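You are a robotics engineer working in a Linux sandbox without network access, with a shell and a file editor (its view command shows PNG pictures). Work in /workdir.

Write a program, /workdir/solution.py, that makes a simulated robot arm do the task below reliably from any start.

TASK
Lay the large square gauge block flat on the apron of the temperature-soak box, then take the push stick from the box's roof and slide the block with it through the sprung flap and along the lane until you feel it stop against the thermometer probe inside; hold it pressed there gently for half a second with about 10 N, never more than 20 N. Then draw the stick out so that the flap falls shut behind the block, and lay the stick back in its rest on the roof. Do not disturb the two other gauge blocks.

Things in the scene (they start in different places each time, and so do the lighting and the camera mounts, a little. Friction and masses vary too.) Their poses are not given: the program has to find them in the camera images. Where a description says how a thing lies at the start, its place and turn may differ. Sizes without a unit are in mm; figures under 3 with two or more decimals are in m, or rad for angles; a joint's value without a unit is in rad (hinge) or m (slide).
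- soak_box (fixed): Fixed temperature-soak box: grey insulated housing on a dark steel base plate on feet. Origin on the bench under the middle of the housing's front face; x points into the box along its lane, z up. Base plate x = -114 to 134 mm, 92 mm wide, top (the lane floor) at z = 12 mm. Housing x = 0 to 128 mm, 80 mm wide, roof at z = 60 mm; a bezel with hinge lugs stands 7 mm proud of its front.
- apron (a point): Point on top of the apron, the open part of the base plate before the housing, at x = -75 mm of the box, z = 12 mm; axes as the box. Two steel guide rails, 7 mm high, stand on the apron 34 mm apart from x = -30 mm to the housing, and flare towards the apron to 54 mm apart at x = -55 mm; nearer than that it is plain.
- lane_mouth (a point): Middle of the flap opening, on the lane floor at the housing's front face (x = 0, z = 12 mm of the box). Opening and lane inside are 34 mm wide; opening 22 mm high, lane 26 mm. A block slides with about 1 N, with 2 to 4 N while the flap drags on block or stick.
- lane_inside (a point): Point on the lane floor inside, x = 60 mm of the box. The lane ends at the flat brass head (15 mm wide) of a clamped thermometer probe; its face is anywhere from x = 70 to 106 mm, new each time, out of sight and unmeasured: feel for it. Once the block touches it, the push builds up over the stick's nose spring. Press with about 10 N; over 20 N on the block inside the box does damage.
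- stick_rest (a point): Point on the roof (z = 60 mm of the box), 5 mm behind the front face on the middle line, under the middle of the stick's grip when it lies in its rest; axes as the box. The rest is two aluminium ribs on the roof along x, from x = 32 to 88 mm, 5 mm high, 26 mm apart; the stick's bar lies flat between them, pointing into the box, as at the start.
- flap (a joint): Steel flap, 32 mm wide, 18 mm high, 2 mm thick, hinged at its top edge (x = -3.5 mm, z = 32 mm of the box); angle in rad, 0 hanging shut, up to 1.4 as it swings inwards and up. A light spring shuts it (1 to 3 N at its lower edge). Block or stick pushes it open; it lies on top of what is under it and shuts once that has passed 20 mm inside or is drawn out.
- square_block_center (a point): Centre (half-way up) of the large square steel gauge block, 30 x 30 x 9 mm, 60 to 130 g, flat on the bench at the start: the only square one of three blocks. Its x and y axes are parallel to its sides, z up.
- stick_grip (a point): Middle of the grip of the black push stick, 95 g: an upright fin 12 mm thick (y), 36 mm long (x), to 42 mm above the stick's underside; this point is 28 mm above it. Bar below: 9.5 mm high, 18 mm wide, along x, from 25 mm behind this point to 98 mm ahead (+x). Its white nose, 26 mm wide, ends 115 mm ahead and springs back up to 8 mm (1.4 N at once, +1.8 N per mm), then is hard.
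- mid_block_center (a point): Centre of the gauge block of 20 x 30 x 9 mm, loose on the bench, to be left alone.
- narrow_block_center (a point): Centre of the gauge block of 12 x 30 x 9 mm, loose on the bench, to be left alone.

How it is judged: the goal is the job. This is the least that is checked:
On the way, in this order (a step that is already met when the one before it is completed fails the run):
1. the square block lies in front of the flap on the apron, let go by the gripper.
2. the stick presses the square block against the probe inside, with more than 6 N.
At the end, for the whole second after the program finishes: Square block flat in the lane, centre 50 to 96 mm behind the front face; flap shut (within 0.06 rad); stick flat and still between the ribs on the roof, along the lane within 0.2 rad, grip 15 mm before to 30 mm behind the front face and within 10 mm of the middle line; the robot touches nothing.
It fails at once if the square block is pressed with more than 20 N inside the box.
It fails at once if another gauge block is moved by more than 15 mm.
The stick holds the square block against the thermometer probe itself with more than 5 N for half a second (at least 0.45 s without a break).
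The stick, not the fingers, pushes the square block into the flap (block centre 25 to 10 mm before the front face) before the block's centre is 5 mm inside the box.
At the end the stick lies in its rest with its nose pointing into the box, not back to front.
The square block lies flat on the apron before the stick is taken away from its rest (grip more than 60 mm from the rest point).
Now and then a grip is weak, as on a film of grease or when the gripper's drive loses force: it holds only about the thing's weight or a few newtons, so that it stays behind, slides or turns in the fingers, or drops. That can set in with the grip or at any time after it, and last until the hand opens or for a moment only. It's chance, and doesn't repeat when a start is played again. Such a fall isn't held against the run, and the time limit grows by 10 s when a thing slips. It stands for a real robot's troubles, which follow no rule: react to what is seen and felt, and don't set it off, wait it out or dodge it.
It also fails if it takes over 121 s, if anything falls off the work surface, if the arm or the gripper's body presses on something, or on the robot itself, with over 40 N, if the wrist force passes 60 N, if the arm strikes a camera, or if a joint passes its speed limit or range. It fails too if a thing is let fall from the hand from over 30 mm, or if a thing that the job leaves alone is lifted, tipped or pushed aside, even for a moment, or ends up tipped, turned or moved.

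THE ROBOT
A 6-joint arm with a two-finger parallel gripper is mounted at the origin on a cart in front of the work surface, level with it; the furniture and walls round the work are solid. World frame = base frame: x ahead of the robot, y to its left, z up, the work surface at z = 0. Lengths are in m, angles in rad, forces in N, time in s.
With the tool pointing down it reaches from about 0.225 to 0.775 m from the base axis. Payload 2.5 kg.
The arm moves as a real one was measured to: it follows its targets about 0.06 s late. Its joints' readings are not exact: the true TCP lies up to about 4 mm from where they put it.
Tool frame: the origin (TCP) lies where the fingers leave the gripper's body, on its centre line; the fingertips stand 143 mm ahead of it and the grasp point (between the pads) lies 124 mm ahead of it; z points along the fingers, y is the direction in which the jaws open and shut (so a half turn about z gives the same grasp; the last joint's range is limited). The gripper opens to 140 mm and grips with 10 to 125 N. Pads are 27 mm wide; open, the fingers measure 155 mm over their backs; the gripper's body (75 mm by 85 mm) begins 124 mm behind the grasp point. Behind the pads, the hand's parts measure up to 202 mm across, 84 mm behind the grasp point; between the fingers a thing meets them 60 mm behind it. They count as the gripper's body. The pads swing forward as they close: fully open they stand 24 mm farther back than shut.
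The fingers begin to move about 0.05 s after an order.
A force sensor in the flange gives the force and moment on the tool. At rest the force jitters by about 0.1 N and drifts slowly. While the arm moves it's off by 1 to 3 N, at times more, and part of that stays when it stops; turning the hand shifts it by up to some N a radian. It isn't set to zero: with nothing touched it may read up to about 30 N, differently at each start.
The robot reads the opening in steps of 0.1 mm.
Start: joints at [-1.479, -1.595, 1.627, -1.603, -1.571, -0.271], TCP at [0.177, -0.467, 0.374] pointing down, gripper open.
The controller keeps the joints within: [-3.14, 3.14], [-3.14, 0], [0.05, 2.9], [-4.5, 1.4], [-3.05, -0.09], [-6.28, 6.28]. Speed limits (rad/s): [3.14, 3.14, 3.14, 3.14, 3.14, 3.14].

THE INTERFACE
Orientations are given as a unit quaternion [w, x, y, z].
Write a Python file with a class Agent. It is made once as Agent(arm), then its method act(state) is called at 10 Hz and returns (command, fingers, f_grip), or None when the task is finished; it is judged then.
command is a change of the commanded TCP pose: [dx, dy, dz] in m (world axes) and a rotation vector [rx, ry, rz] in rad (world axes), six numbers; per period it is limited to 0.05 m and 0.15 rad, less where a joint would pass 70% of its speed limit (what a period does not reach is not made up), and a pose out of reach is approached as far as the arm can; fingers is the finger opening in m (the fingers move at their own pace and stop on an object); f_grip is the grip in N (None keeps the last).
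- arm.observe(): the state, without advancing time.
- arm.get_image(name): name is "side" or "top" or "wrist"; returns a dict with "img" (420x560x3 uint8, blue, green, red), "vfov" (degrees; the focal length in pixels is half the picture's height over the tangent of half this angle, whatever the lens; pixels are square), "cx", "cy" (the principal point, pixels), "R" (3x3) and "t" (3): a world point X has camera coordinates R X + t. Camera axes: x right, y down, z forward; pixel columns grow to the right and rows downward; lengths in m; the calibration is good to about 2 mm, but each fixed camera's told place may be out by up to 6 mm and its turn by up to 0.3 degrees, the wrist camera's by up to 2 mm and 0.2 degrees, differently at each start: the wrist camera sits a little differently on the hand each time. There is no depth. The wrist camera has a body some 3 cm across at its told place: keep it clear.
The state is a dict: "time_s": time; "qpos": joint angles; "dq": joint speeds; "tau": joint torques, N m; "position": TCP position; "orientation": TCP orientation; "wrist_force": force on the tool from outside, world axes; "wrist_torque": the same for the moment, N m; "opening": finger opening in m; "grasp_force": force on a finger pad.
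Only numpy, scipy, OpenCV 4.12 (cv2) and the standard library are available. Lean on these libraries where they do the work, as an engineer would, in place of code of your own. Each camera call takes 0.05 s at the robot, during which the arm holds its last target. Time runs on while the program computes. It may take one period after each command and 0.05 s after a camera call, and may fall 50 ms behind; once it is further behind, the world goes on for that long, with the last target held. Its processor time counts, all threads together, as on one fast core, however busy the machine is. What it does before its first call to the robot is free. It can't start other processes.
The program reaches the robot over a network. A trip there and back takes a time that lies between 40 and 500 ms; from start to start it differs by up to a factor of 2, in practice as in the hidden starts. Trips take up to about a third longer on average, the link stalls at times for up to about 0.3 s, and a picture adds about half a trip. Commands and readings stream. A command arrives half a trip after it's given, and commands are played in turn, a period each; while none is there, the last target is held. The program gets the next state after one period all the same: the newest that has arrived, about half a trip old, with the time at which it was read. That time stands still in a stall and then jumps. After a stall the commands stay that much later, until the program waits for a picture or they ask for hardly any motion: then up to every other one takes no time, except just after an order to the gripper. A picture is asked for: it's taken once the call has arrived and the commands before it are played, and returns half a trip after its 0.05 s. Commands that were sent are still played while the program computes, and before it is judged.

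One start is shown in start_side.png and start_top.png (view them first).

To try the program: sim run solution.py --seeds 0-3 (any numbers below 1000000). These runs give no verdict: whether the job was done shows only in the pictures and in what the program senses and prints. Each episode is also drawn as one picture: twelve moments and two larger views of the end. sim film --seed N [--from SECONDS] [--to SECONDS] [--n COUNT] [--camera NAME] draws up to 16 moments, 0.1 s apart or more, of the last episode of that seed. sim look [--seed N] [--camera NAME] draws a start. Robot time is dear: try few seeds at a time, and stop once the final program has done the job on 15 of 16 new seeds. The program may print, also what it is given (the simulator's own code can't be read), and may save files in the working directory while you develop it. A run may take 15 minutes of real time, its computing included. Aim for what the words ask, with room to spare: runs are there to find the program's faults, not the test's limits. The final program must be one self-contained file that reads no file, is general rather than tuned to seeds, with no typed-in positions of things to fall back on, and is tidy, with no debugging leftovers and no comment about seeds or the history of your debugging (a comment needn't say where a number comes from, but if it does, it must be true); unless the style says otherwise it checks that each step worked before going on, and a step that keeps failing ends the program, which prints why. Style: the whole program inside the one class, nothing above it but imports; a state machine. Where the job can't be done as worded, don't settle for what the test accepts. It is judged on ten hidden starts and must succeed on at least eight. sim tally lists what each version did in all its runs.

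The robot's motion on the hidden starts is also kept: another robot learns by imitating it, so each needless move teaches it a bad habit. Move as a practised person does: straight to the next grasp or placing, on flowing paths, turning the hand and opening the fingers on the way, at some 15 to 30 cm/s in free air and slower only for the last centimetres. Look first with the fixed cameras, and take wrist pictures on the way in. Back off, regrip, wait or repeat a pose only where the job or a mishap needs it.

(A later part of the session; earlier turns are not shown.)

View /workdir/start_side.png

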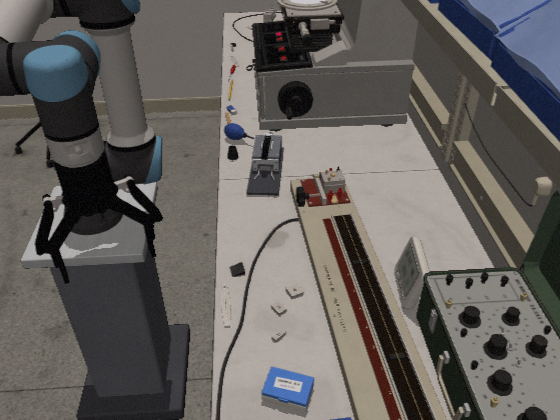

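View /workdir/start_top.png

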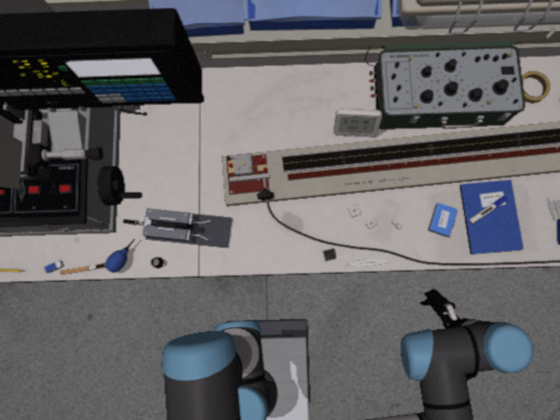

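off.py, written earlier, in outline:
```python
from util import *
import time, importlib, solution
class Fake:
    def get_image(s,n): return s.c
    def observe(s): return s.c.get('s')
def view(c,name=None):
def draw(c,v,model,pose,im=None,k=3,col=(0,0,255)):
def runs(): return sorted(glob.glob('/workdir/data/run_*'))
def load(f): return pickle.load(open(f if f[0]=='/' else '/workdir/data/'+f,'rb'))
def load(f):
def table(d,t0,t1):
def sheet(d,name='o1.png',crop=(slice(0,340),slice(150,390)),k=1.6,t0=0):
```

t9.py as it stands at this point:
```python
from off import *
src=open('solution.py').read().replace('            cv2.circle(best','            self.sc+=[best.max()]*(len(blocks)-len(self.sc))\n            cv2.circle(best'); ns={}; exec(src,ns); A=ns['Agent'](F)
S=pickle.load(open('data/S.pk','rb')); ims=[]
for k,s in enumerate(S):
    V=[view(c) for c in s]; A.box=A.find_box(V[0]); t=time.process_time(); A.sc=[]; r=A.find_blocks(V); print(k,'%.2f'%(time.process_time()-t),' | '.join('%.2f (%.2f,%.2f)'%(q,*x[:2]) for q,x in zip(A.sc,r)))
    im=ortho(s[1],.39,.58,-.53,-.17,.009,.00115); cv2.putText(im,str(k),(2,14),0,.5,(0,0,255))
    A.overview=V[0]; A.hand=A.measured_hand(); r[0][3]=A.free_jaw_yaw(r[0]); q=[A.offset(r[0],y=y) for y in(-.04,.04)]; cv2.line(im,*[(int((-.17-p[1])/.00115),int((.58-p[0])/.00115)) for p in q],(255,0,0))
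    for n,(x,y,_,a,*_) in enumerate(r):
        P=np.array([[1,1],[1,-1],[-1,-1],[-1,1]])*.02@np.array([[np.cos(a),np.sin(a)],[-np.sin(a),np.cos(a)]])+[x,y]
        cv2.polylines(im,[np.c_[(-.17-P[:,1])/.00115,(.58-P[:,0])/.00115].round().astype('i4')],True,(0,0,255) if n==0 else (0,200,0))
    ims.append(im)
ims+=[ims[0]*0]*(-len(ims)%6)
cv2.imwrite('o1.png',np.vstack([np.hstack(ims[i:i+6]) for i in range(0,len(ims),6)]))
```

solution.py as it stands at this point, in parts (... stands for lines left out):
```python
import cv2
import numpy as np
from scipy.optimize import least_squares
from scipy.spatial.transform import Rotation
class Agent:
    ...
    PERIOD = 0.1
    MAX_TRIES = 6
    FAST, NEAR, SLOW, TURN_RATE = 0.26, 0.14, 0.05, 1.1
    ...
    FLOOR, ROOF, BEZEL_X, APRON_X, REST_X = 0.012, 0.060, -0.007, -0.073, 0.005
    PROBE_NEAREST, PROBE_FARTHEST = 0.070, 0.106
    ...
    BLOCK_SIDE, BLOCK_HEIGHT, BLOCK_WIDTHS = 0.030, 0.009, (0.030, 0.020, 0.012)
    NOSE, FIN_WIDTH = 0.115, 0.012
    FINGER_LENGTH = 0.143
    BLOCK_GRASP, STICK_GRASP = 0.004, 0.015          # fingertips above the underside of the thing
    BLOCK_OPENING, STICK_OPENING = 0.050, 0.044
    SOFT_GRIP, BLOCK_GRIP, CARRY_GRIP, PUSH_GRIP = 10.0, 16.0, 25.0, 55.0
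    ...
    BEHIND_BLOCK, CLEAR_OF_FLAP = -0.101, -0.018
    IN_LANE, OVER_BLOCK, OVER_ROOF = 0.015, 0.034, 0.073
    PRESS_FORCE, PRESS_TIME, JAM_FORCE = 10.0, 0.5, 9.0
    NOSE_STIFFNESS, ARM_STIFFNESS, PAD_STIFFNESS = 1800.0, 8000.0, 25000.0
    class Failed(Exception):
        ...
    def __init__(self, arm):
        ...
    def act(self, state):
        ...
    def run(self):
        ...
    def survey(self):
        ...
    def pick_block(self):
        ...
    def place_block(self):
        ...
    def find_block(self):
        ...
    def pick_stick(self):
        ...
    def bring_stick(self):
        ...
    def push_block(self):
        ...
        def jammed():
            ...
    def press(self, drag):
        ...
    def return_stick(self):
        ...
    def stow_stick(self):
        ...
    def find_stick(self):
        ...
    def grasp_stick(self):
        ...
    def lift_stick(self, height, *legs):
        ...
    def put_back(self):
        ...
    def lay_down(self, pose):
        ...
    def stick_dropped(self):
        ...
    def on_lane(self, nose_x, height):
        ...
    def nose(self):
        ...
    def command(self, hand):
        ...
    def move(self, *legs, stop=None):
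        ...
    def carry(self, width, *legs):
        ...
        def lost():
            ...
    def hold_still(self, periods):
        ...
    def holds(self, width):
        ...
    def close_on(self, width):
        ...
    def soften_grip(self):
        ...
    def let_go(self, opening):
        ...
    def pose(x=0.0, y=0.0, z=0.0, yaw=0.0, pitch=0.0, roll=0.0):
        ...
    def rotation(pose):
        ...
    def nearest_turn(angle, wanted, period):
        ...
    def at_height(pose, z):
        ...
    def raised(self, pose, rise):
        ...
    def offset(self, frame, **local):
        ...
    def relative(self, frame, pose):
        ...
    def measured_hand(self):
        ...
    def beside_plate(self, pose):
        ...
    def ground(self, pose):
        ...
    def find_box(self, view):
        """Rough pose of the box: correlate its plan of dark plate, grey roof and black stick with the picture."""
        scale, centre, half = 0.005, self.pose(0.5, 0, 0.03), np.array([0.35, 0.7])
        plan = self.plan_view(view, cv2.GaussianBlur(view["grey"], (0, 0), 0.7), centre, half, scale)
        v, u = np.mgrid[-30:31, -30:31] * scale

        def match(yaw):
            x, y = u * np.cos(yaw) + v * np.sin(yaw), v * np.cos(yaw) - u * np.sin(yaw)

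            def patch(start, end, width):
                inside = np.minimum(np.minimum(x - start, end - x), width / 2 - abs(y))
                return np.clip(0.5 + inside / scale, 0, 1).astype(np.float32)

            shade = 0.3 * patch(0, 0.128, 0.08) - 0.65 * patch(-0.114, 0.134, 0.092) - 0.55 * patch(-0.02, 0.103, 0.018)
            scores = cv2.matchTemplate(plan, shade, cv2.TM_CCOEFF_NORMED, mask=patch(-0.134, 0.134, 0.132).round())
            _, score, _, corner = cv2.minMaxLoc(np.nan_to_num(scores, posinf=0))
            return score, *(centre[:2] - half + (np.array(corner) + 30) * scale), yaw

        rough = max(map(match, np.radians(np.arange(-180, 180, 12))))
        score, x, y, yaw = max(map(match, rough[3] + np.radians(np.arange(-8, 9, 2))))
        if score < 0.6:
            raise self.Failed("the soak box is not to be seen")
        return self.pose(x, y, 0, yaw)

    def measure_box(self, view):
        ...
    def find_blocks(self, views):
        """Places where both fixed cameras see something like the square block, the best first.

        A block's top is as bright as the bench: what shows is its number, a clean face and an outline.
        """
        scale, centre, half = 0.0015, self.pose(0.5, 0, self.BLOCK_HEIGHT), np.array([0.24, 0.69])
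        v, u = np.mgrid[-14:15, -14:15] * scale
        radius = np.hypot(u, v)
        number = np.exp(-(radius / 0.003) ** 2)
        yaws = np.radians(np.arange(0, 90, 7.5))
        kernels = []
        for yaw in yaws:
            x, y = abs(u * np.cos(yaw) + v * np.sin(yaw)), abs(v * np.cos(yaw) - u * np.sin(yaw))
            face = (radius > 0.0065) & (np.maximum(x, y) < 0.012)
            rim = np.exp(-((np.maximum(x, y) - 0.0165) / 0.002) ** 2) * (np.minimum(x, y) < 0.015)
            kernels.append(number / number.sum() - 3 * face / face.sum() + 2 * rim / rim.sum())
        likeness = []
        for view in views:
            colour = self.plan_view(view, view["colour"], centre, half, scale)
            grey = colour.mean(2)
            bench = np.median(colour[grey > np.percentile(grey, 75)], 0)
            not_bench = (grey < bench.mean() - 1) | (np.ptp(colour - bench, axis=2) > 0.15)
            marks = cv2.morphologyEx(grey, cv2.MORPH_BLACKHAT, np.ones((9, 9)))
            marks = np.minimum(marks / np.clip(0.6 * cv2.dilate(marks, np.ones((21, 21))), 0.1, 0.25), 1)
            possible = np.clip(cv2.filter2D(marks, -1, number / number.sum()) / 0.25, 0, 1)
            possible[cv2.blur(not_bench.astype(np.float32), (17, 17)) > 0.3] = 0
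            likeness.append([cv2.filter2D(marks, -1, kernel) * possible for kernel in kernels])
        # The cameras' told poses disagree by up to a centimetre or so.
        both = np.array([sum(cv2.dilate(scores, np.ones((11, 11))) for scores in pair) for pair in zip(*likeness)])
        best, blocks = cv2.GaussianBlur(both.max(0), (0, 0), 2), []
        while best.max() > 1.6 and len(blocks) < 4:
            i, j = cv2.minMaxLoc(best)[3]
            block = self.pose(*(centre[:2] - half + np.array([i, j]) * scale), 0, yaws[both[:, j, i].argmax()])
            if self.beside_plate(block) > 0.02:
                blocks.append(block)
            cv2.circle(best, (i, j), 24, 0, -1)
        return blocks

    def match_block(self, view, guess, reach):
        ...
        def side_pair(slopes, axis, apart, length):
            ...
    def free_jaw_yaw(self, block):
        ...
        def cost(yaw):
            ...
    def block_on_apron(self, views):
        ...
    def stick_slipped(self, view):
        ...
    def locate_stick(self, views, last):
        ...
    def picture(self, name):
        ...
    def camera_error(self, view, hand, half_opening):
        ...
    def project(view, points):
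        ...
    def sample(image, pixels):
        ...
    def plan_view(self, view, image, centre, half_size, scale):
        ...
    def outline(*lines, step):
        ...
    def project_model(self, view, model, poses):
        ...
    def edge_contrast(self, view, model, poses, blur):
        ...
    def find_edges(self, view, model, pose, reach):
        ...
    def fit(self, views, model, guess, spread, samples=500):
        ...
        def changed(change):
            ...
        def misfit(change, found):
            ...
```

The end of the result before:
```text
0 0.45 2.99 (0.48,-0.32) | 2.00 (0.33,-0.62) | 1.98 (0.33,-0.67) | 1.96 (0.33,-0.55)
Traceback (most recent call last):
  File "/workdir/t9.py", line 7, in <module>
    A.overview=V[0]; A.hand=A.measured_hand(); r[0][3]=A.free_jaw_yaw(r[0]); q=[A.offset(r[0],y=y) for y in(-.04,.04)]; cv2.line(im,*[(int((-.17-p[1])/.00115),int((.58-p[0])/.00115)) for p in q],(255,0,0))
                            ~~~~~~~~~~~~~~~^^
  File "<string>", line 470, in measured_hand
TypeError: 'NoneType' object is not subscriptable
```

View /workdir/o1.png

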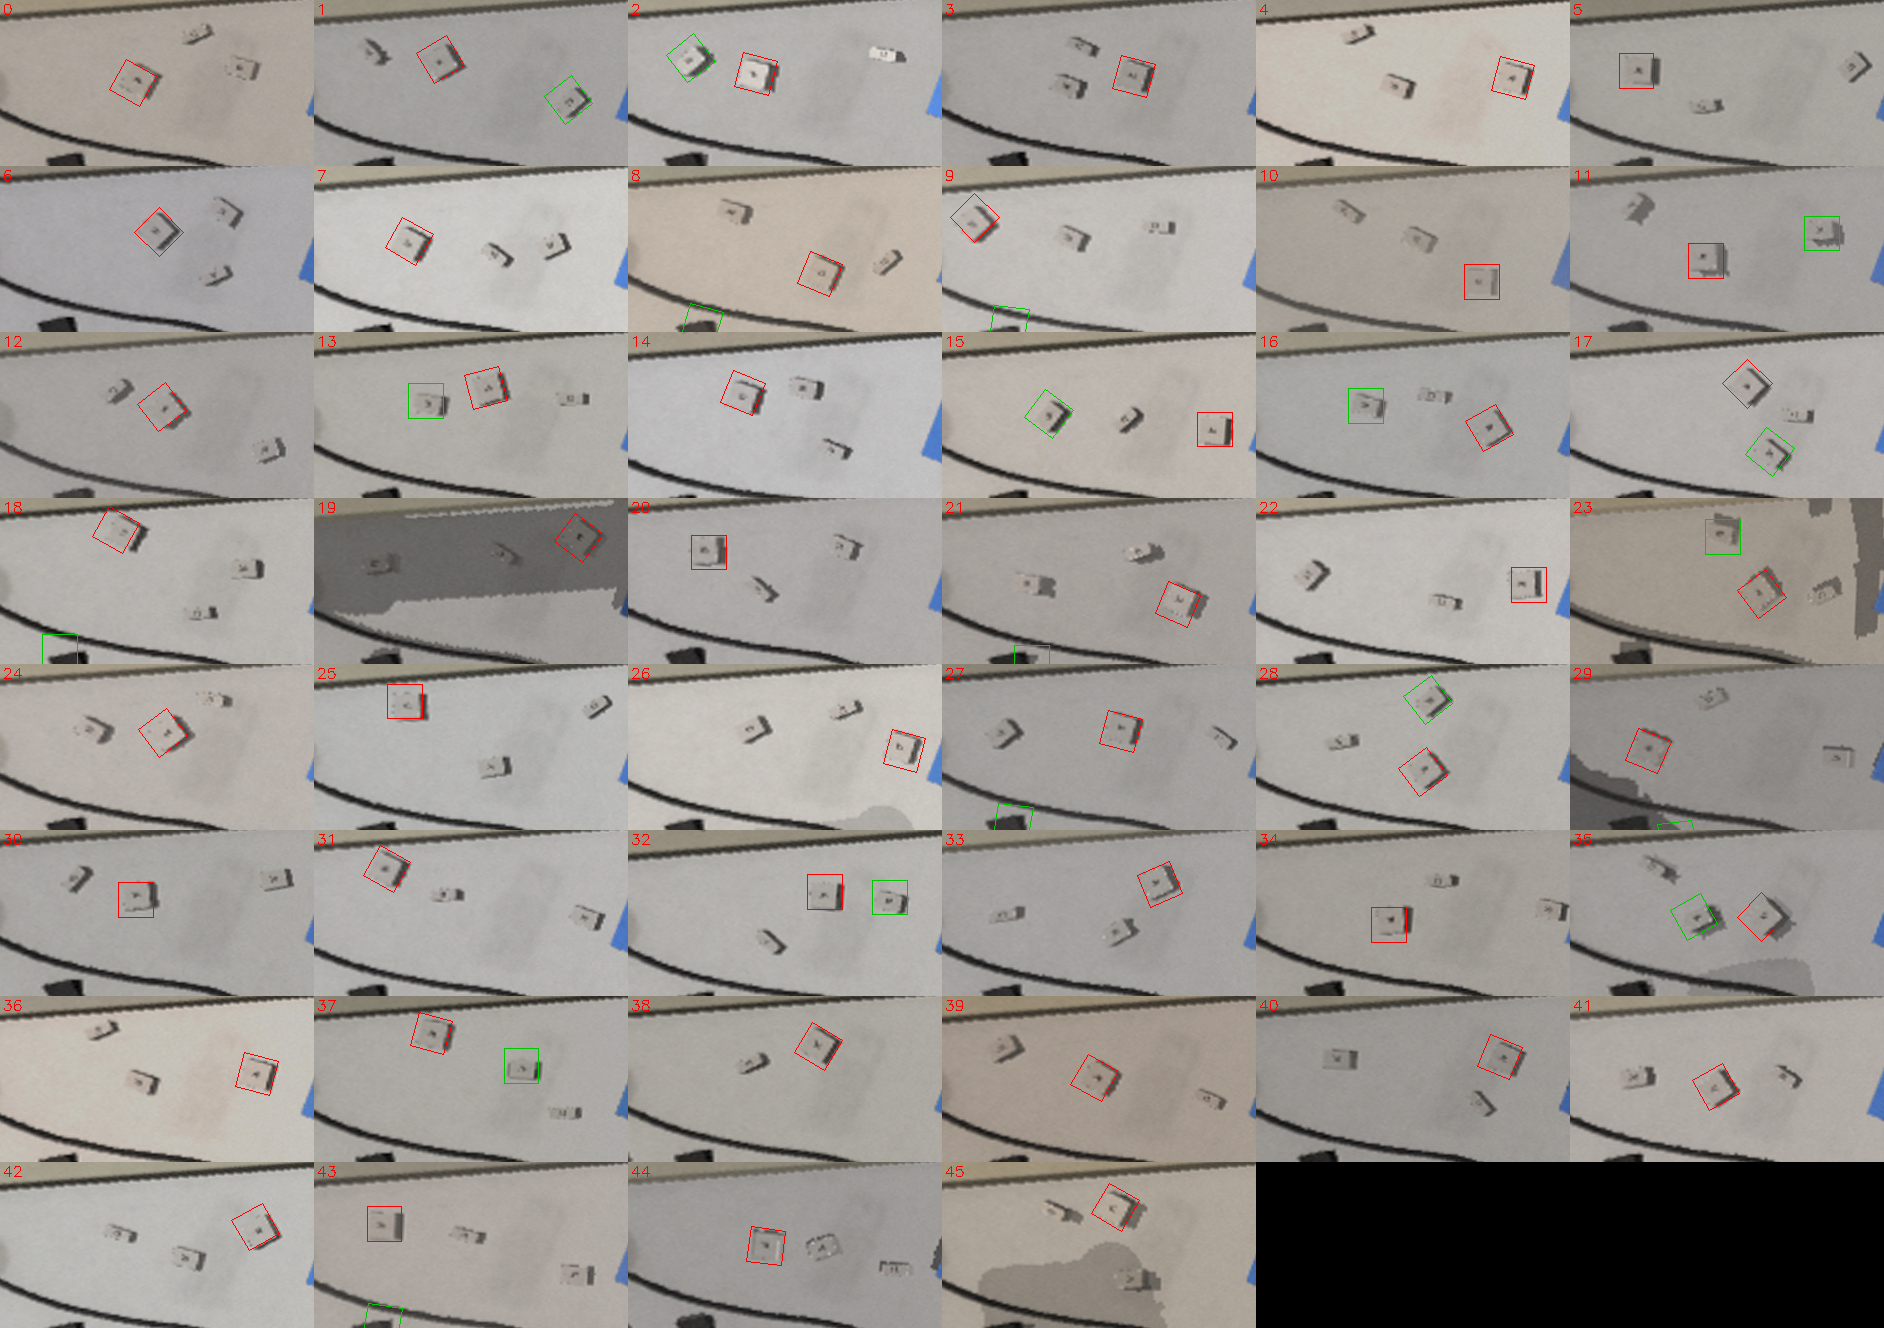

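```bash
cd /workdir; python3 - <<'E'
s=open('solution.py').read()
a='''            possible[cv2.blur(not_bench'''
s=s.replace(a,'''            _, labels, stats, _ = cv2.connectedComponentsWithStats((marks > 0.6).astype(np.uint8))
            long_lines = (stats[:, 2:4].max(1) * scale > 0.08)[labels] & (labels > 0)
            possible[cv2.dilate(long_lines.astype(np.uint8), np.ones((7, 7))) > 0] = 0
'''+a)
open('solution.py','w').write(s)
E
sed -i 's/A.hand=A.measured_hand();/A.state=s[0]["s"]; A.hand=A.measured_hand();/' t9.py; python3 t9.py
```

View /workdir/o1.png

```text
0 0.44 2.99 (0.48,-0.32) | 1.99 (0.33,-0.62) | 1.98 (0.33,-0.67) | 1.86 (0.30,-0.44)
1 0.43 2.75 (0.51,-0.31) | 2.15 (0.47,-0.46) | 2.12 (0.38,0.57) | 1.84 (0.28,-0.28)
2 0.43 3.03 (0.50,-0.32) | 2.42 (0.51,-0.24) | 1.85 (0.38,0.24) | 1.84 (0.70,0.09)
3 0.43 3.03 (0.49,-0.39) | 2.18 (0.33,-0.66) | 1.84 (0.48,-0.31) | 1.83 (0.37,-0.24)
4 0.43 3.23 (0.49,-0.46) | 2.03 (0.37,0.55) | 1.87 (0.33,-0.66) | 1.79 (0.36,-0.32)
5 0.45 2.77 (0.50,-0.25) | 2.14 (0.32,-0.67) | 1.94 (0.32,-0.58) | 1.92 (0.39,-0.25)
6 0.44 3.12 (0.50,-0.35) | 1.82 (0.26,-0.55) | 1.81 (0.39,0.56) | 1.81 (0.32,-0.68)
7 0.45 3.15 (0.49,-0.28) | 2.20 (0.33,-0.58) | 2.06 (0.29,-0.29) | 2.05 (0.33,-0.67)
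8 0.45 3.12 (0.46,-0.39) | 2.35 (0.40,-0.25) | 2.31 (0.33,-0.60) | 1.89 (0.32,-0.65)
9 0.46 2.65 (0.52,-0.21) | 2.27 (0.40,-0.25) | 1.79 (0.38,0.57) | 1.77 (0.29,-0.32)
10 0.46 2.81 (0.45,-0.43) | 2.02 (0.37,0.56) | 2.01 (0.33,-0.59) | 1.89 (0.50,-0.36)
11 0.46 3.00 (0.47,-0.33) | 2.37 (0.50,-0.46) | 2.01 (0.39,-0.25) | 1.77 (0.29,-0.32)
12 0.45 2.38 (0.49,-0.36) | 2.23 (0.33,-0.56) | 2.02 (0.35,-0.36) | 1.91 (0.33,-0.59)
13 0.46 2.94 (0.52,-0.37) | 2.09 (0.50,-0.30) | 2.06 (0.33,-0.54) | 1.99 (0.33,-0.58)
14 0.45 2.96 (0.51,-0.30) | 1.95 (0.35,-0.38) | 1.83 (0.52,-0.37) | 1.78 (0.37,0.58)
15 0.44 2.99 (0.47,-0.48) | 2.26 (0.49,-0.29) | 2.15 (0.56,-0.04) | 1.88 (0.38,0.55)
16 0.43 2.82 (0.47,-0.44) | 1.96 (0.50,-0.30) | 1.87 (0.36,0.56) | 1.86 (0.32,-0.66)
17 0.44 3.08 (0.52,-0.37) | 2.04 (0.44,-0.40) | 1.91 (0.35,-0.31) | 1.82 (0.36,-0.24)
18 0.43 2.37 (0.54,-0.30) | 2.18 (0.33,-0.61) | 1.88 (0.26,-0.29) | 1.86 (0.40,-0.23)
19 0.43 3.21 (0.53,-0.47) | 2.01 (0.33,-0.64) | 1.91 (0.47,-0.63) | 1.83 (0.51,0.27)
20 0.44 2.95 (0.52,-0.26) | 2.37 (0.32,-0.67) | 2.21 (0.33,-0.59) | 1.87 (0.37,0.56)
21 0.42 3.11 (0.46,-0.44) | 2.00 (0.32,-0.58) | 1.80 (0.27,-0.30) | 1.78 (0.48,-0.27)
22 0.44 2.79 (0.48,-0.48) | 2.09 (0.33,-0.62) | 2.06 (0.37,0.54) | 1.99 (0.33,-0.67)
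23 0.43 3.30 (0.47,-0.39) | 2.33 (0.54,-0.34) | 1.97 (0.38,0.55) | 1.88 (0.33,-0.59)
24 0.43 3.20 (0.50,-0.36) | 1.89 (0.33,-0.66) | 1.81 (0.50,-0.27) | 1.71 (0.45,0.35)
25 0.43 3.15 (0.54,-0.27) | 1.85 (0.38,0.56) | 1.85 (0.29,-0.31) | 1.74 (0.47,-0.37)
26 0.43 3.06 (0.48,-0.49) | 1.91 (0.73,0.50) | 1.89 (0.50,-0.31) | 1.84 (0.36,-0.23)
27 0.44 2.88 (0.50,-0.37) | 2.28 (0.40,-0.25) | 1.83 (0.50,-0.23) | 1.82 (0.73,0.49)
28 0.44 2.88 (0.46,-0.36) | 2.06 (0.33,-0.55) | 1.99 (0.54,-0.37) | 1.92 (0.33,-0.65)
29 0.42 2.82 (0.48,-0.26) | 2.20 (0.38,-0.29) | 2.15 (0.32,-0.66) | 2.05 (0.38,0.55)
30 0.44 2.99 (0.50,-0.33) | 1.91 (0.33,-0.56) | 1.78 (0.30,-0.44) | 1.78 (0.34,-0.31)
31 0.43 3.17 (0.54,-0.25) | 2.21 (0.33,-0.58) | 1.97 (0.26,-0.55) | 1.84 (0.37,0.56)
32 0.43 3.13 (0.51,-0.40) | 2.03 (0.50,-0.47) | 1.93 (0.28,-0.33) | 1.93 (0.32,-0.67)
33 0.43 2.73 (0.52,-0.42) | 2.03 (0.56,-0.03) | 1.96 (0.46,-0.36) | 1.85 (0.37,0.54)
34 0.43 2.83 (0.47,-0.32) | 1.90 (0.32,-0.60) | 1.89 (0.57,-0.04) | 1.79 (0.48,-0.50)
35 0.44 3.16 (0.48,-0.39) | 2.71 (0.48,-0.31) | 1.73 (0.39,0.57) | 1.73 (0.37,-0.23)
36 0.43 3.22 (0.49,-0.46) | 2.02 (0.37,0.55) | 1.82 (0.36,-0.32) | 1.76 (0.33,-0.60)
37 0.43 2.49 (0.54,-0.30) | 2.05 (0.50,-0.41) | 1.93 (0.39,0.56) | 1.83 (0.32,-0.65)
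38 0.43 2.97 (0.52,-0.39) | 1.96 (0.39,-0.15) | 1.94 (0.33,-0.65) | 1.86 (0.69,0.07)
39 0.43 2.84 (0.49,-0.34) | 2.23 (0.32,-0.58) | 2.12 (0.32,-0.63) | 2.02 (0.52,-0.23)
40 0.43 3.02 (0.51,-0.45) | 1.89 (0.51,-0.26) | 1.85 (0.38,0.56) | 1.76 (0.33,-0.67)
41 0.43 2.92 (0.48,-0.34) | 1.81 (0.37,0.57) | 1.79 (0.37,-0.23) | 1.73 (0.33,-0.54)
42 0.43 2.75 (0.51,-0.46) | 2.13 (0.33,-0.57) | 1.80 (0.29,-0.29) | 1.75 (0.48,-0.38)
43 0.44 3.05 (0.51,-0.25) | 2.49 (0.40,-0.25) | 1.95 (0.32,-0.68) | 1.90 (0.32,-0.61)
44 0.42 2.60 (0.48,-0.33) | 2.30 (0.48,0.10) | 2.20 (0.33,-0.59) | 1.97 (0.43,0.36)
45 0.43 3.05 (0.53,-0.37) | 2.26 (0.33,-0.56) | 2.20 (0.37,0.53) | 2.00 (0.56,-0.03)
```

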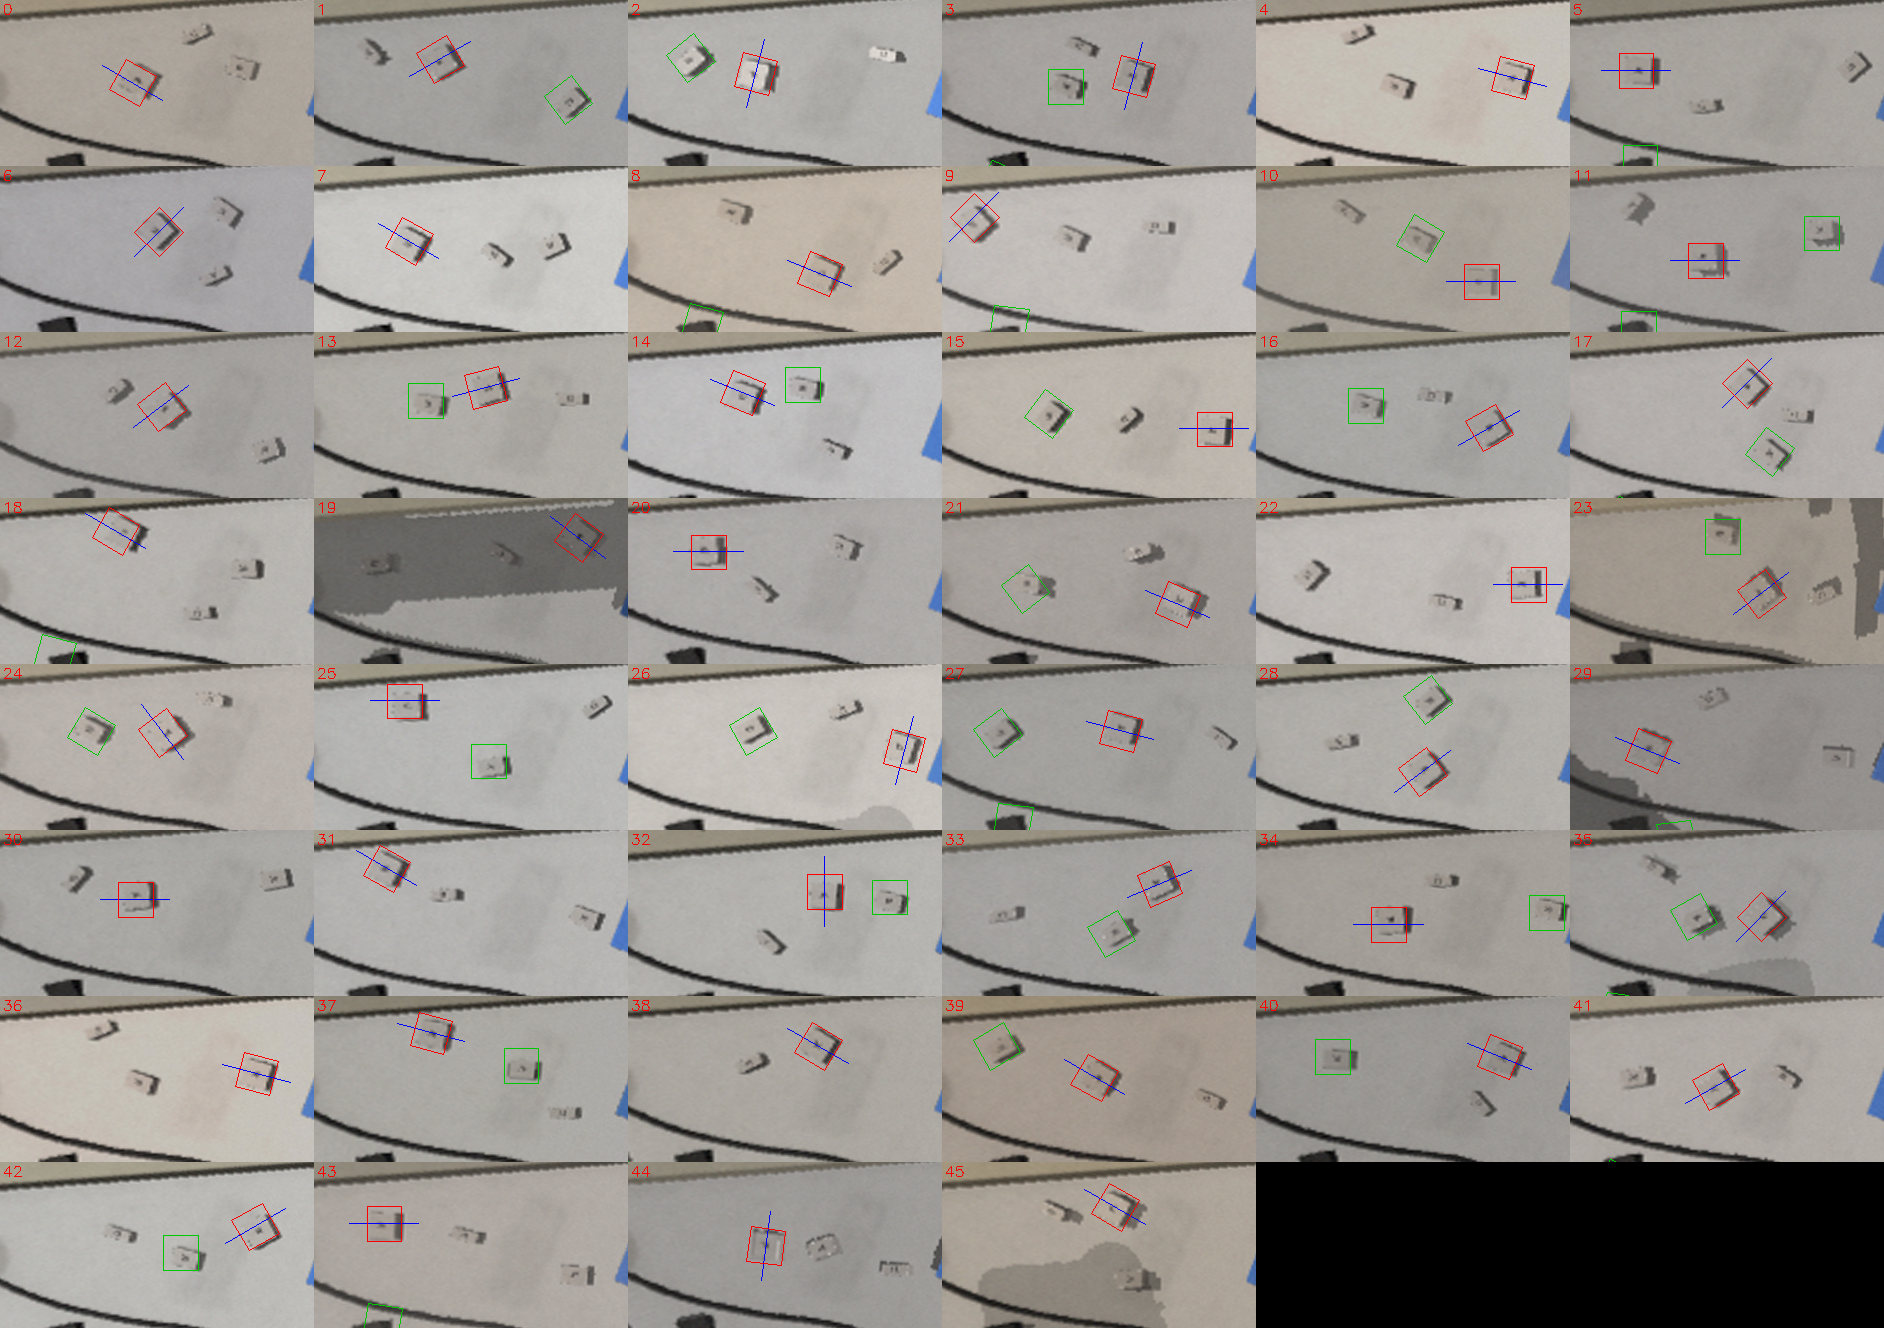

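```bash
cd /workdir; cat > t10.py <<'E'
from off import *
src=open('solution.py').read().replace('        if score < 0.6:','        self.q=score\n        if score < 0.0:'); ns={}; exec(src,ns); A=ns['Agent'](F)
S=pickle.load(open('data/S.pk','rb')); ims=[]
for k,s in enumerate(S):
    v=view(s[0]); t=time.process_time(); b=A.find_box(v); t=time.process_time()-t
    im=ortho(s[0],.33,.6,-.1,.33,.03,.0014); cv2.putText(im,'%d %.2f'%(k,A.q),(2,14),0,.5,(0,0,255))
    P=np.array([A.offset(b,x=x,y=y)[:2] for x,y in((-.114,.046),(-.114,-.046),(.134,-.046),(.134,.046),(0,.046),(0,0))])
    cv2.polylines(im,[np.c_[(.33-P[:,1])/.0014,(.6-P[:,0])/.0014].round().astype('i4')],False,(0,0,255)); ims.append(im)
print(t)
ims+=[ims[0]*0]*(-len(ims)%6)
cv2.imwrite('o1.png',np.vstack([np.hstack(ims[i:i+6]) for i in range(0,len(ims),6)]))
E
python3 t10.py
```

View /workdir/o1.png

```text
0.21748641399999968
```

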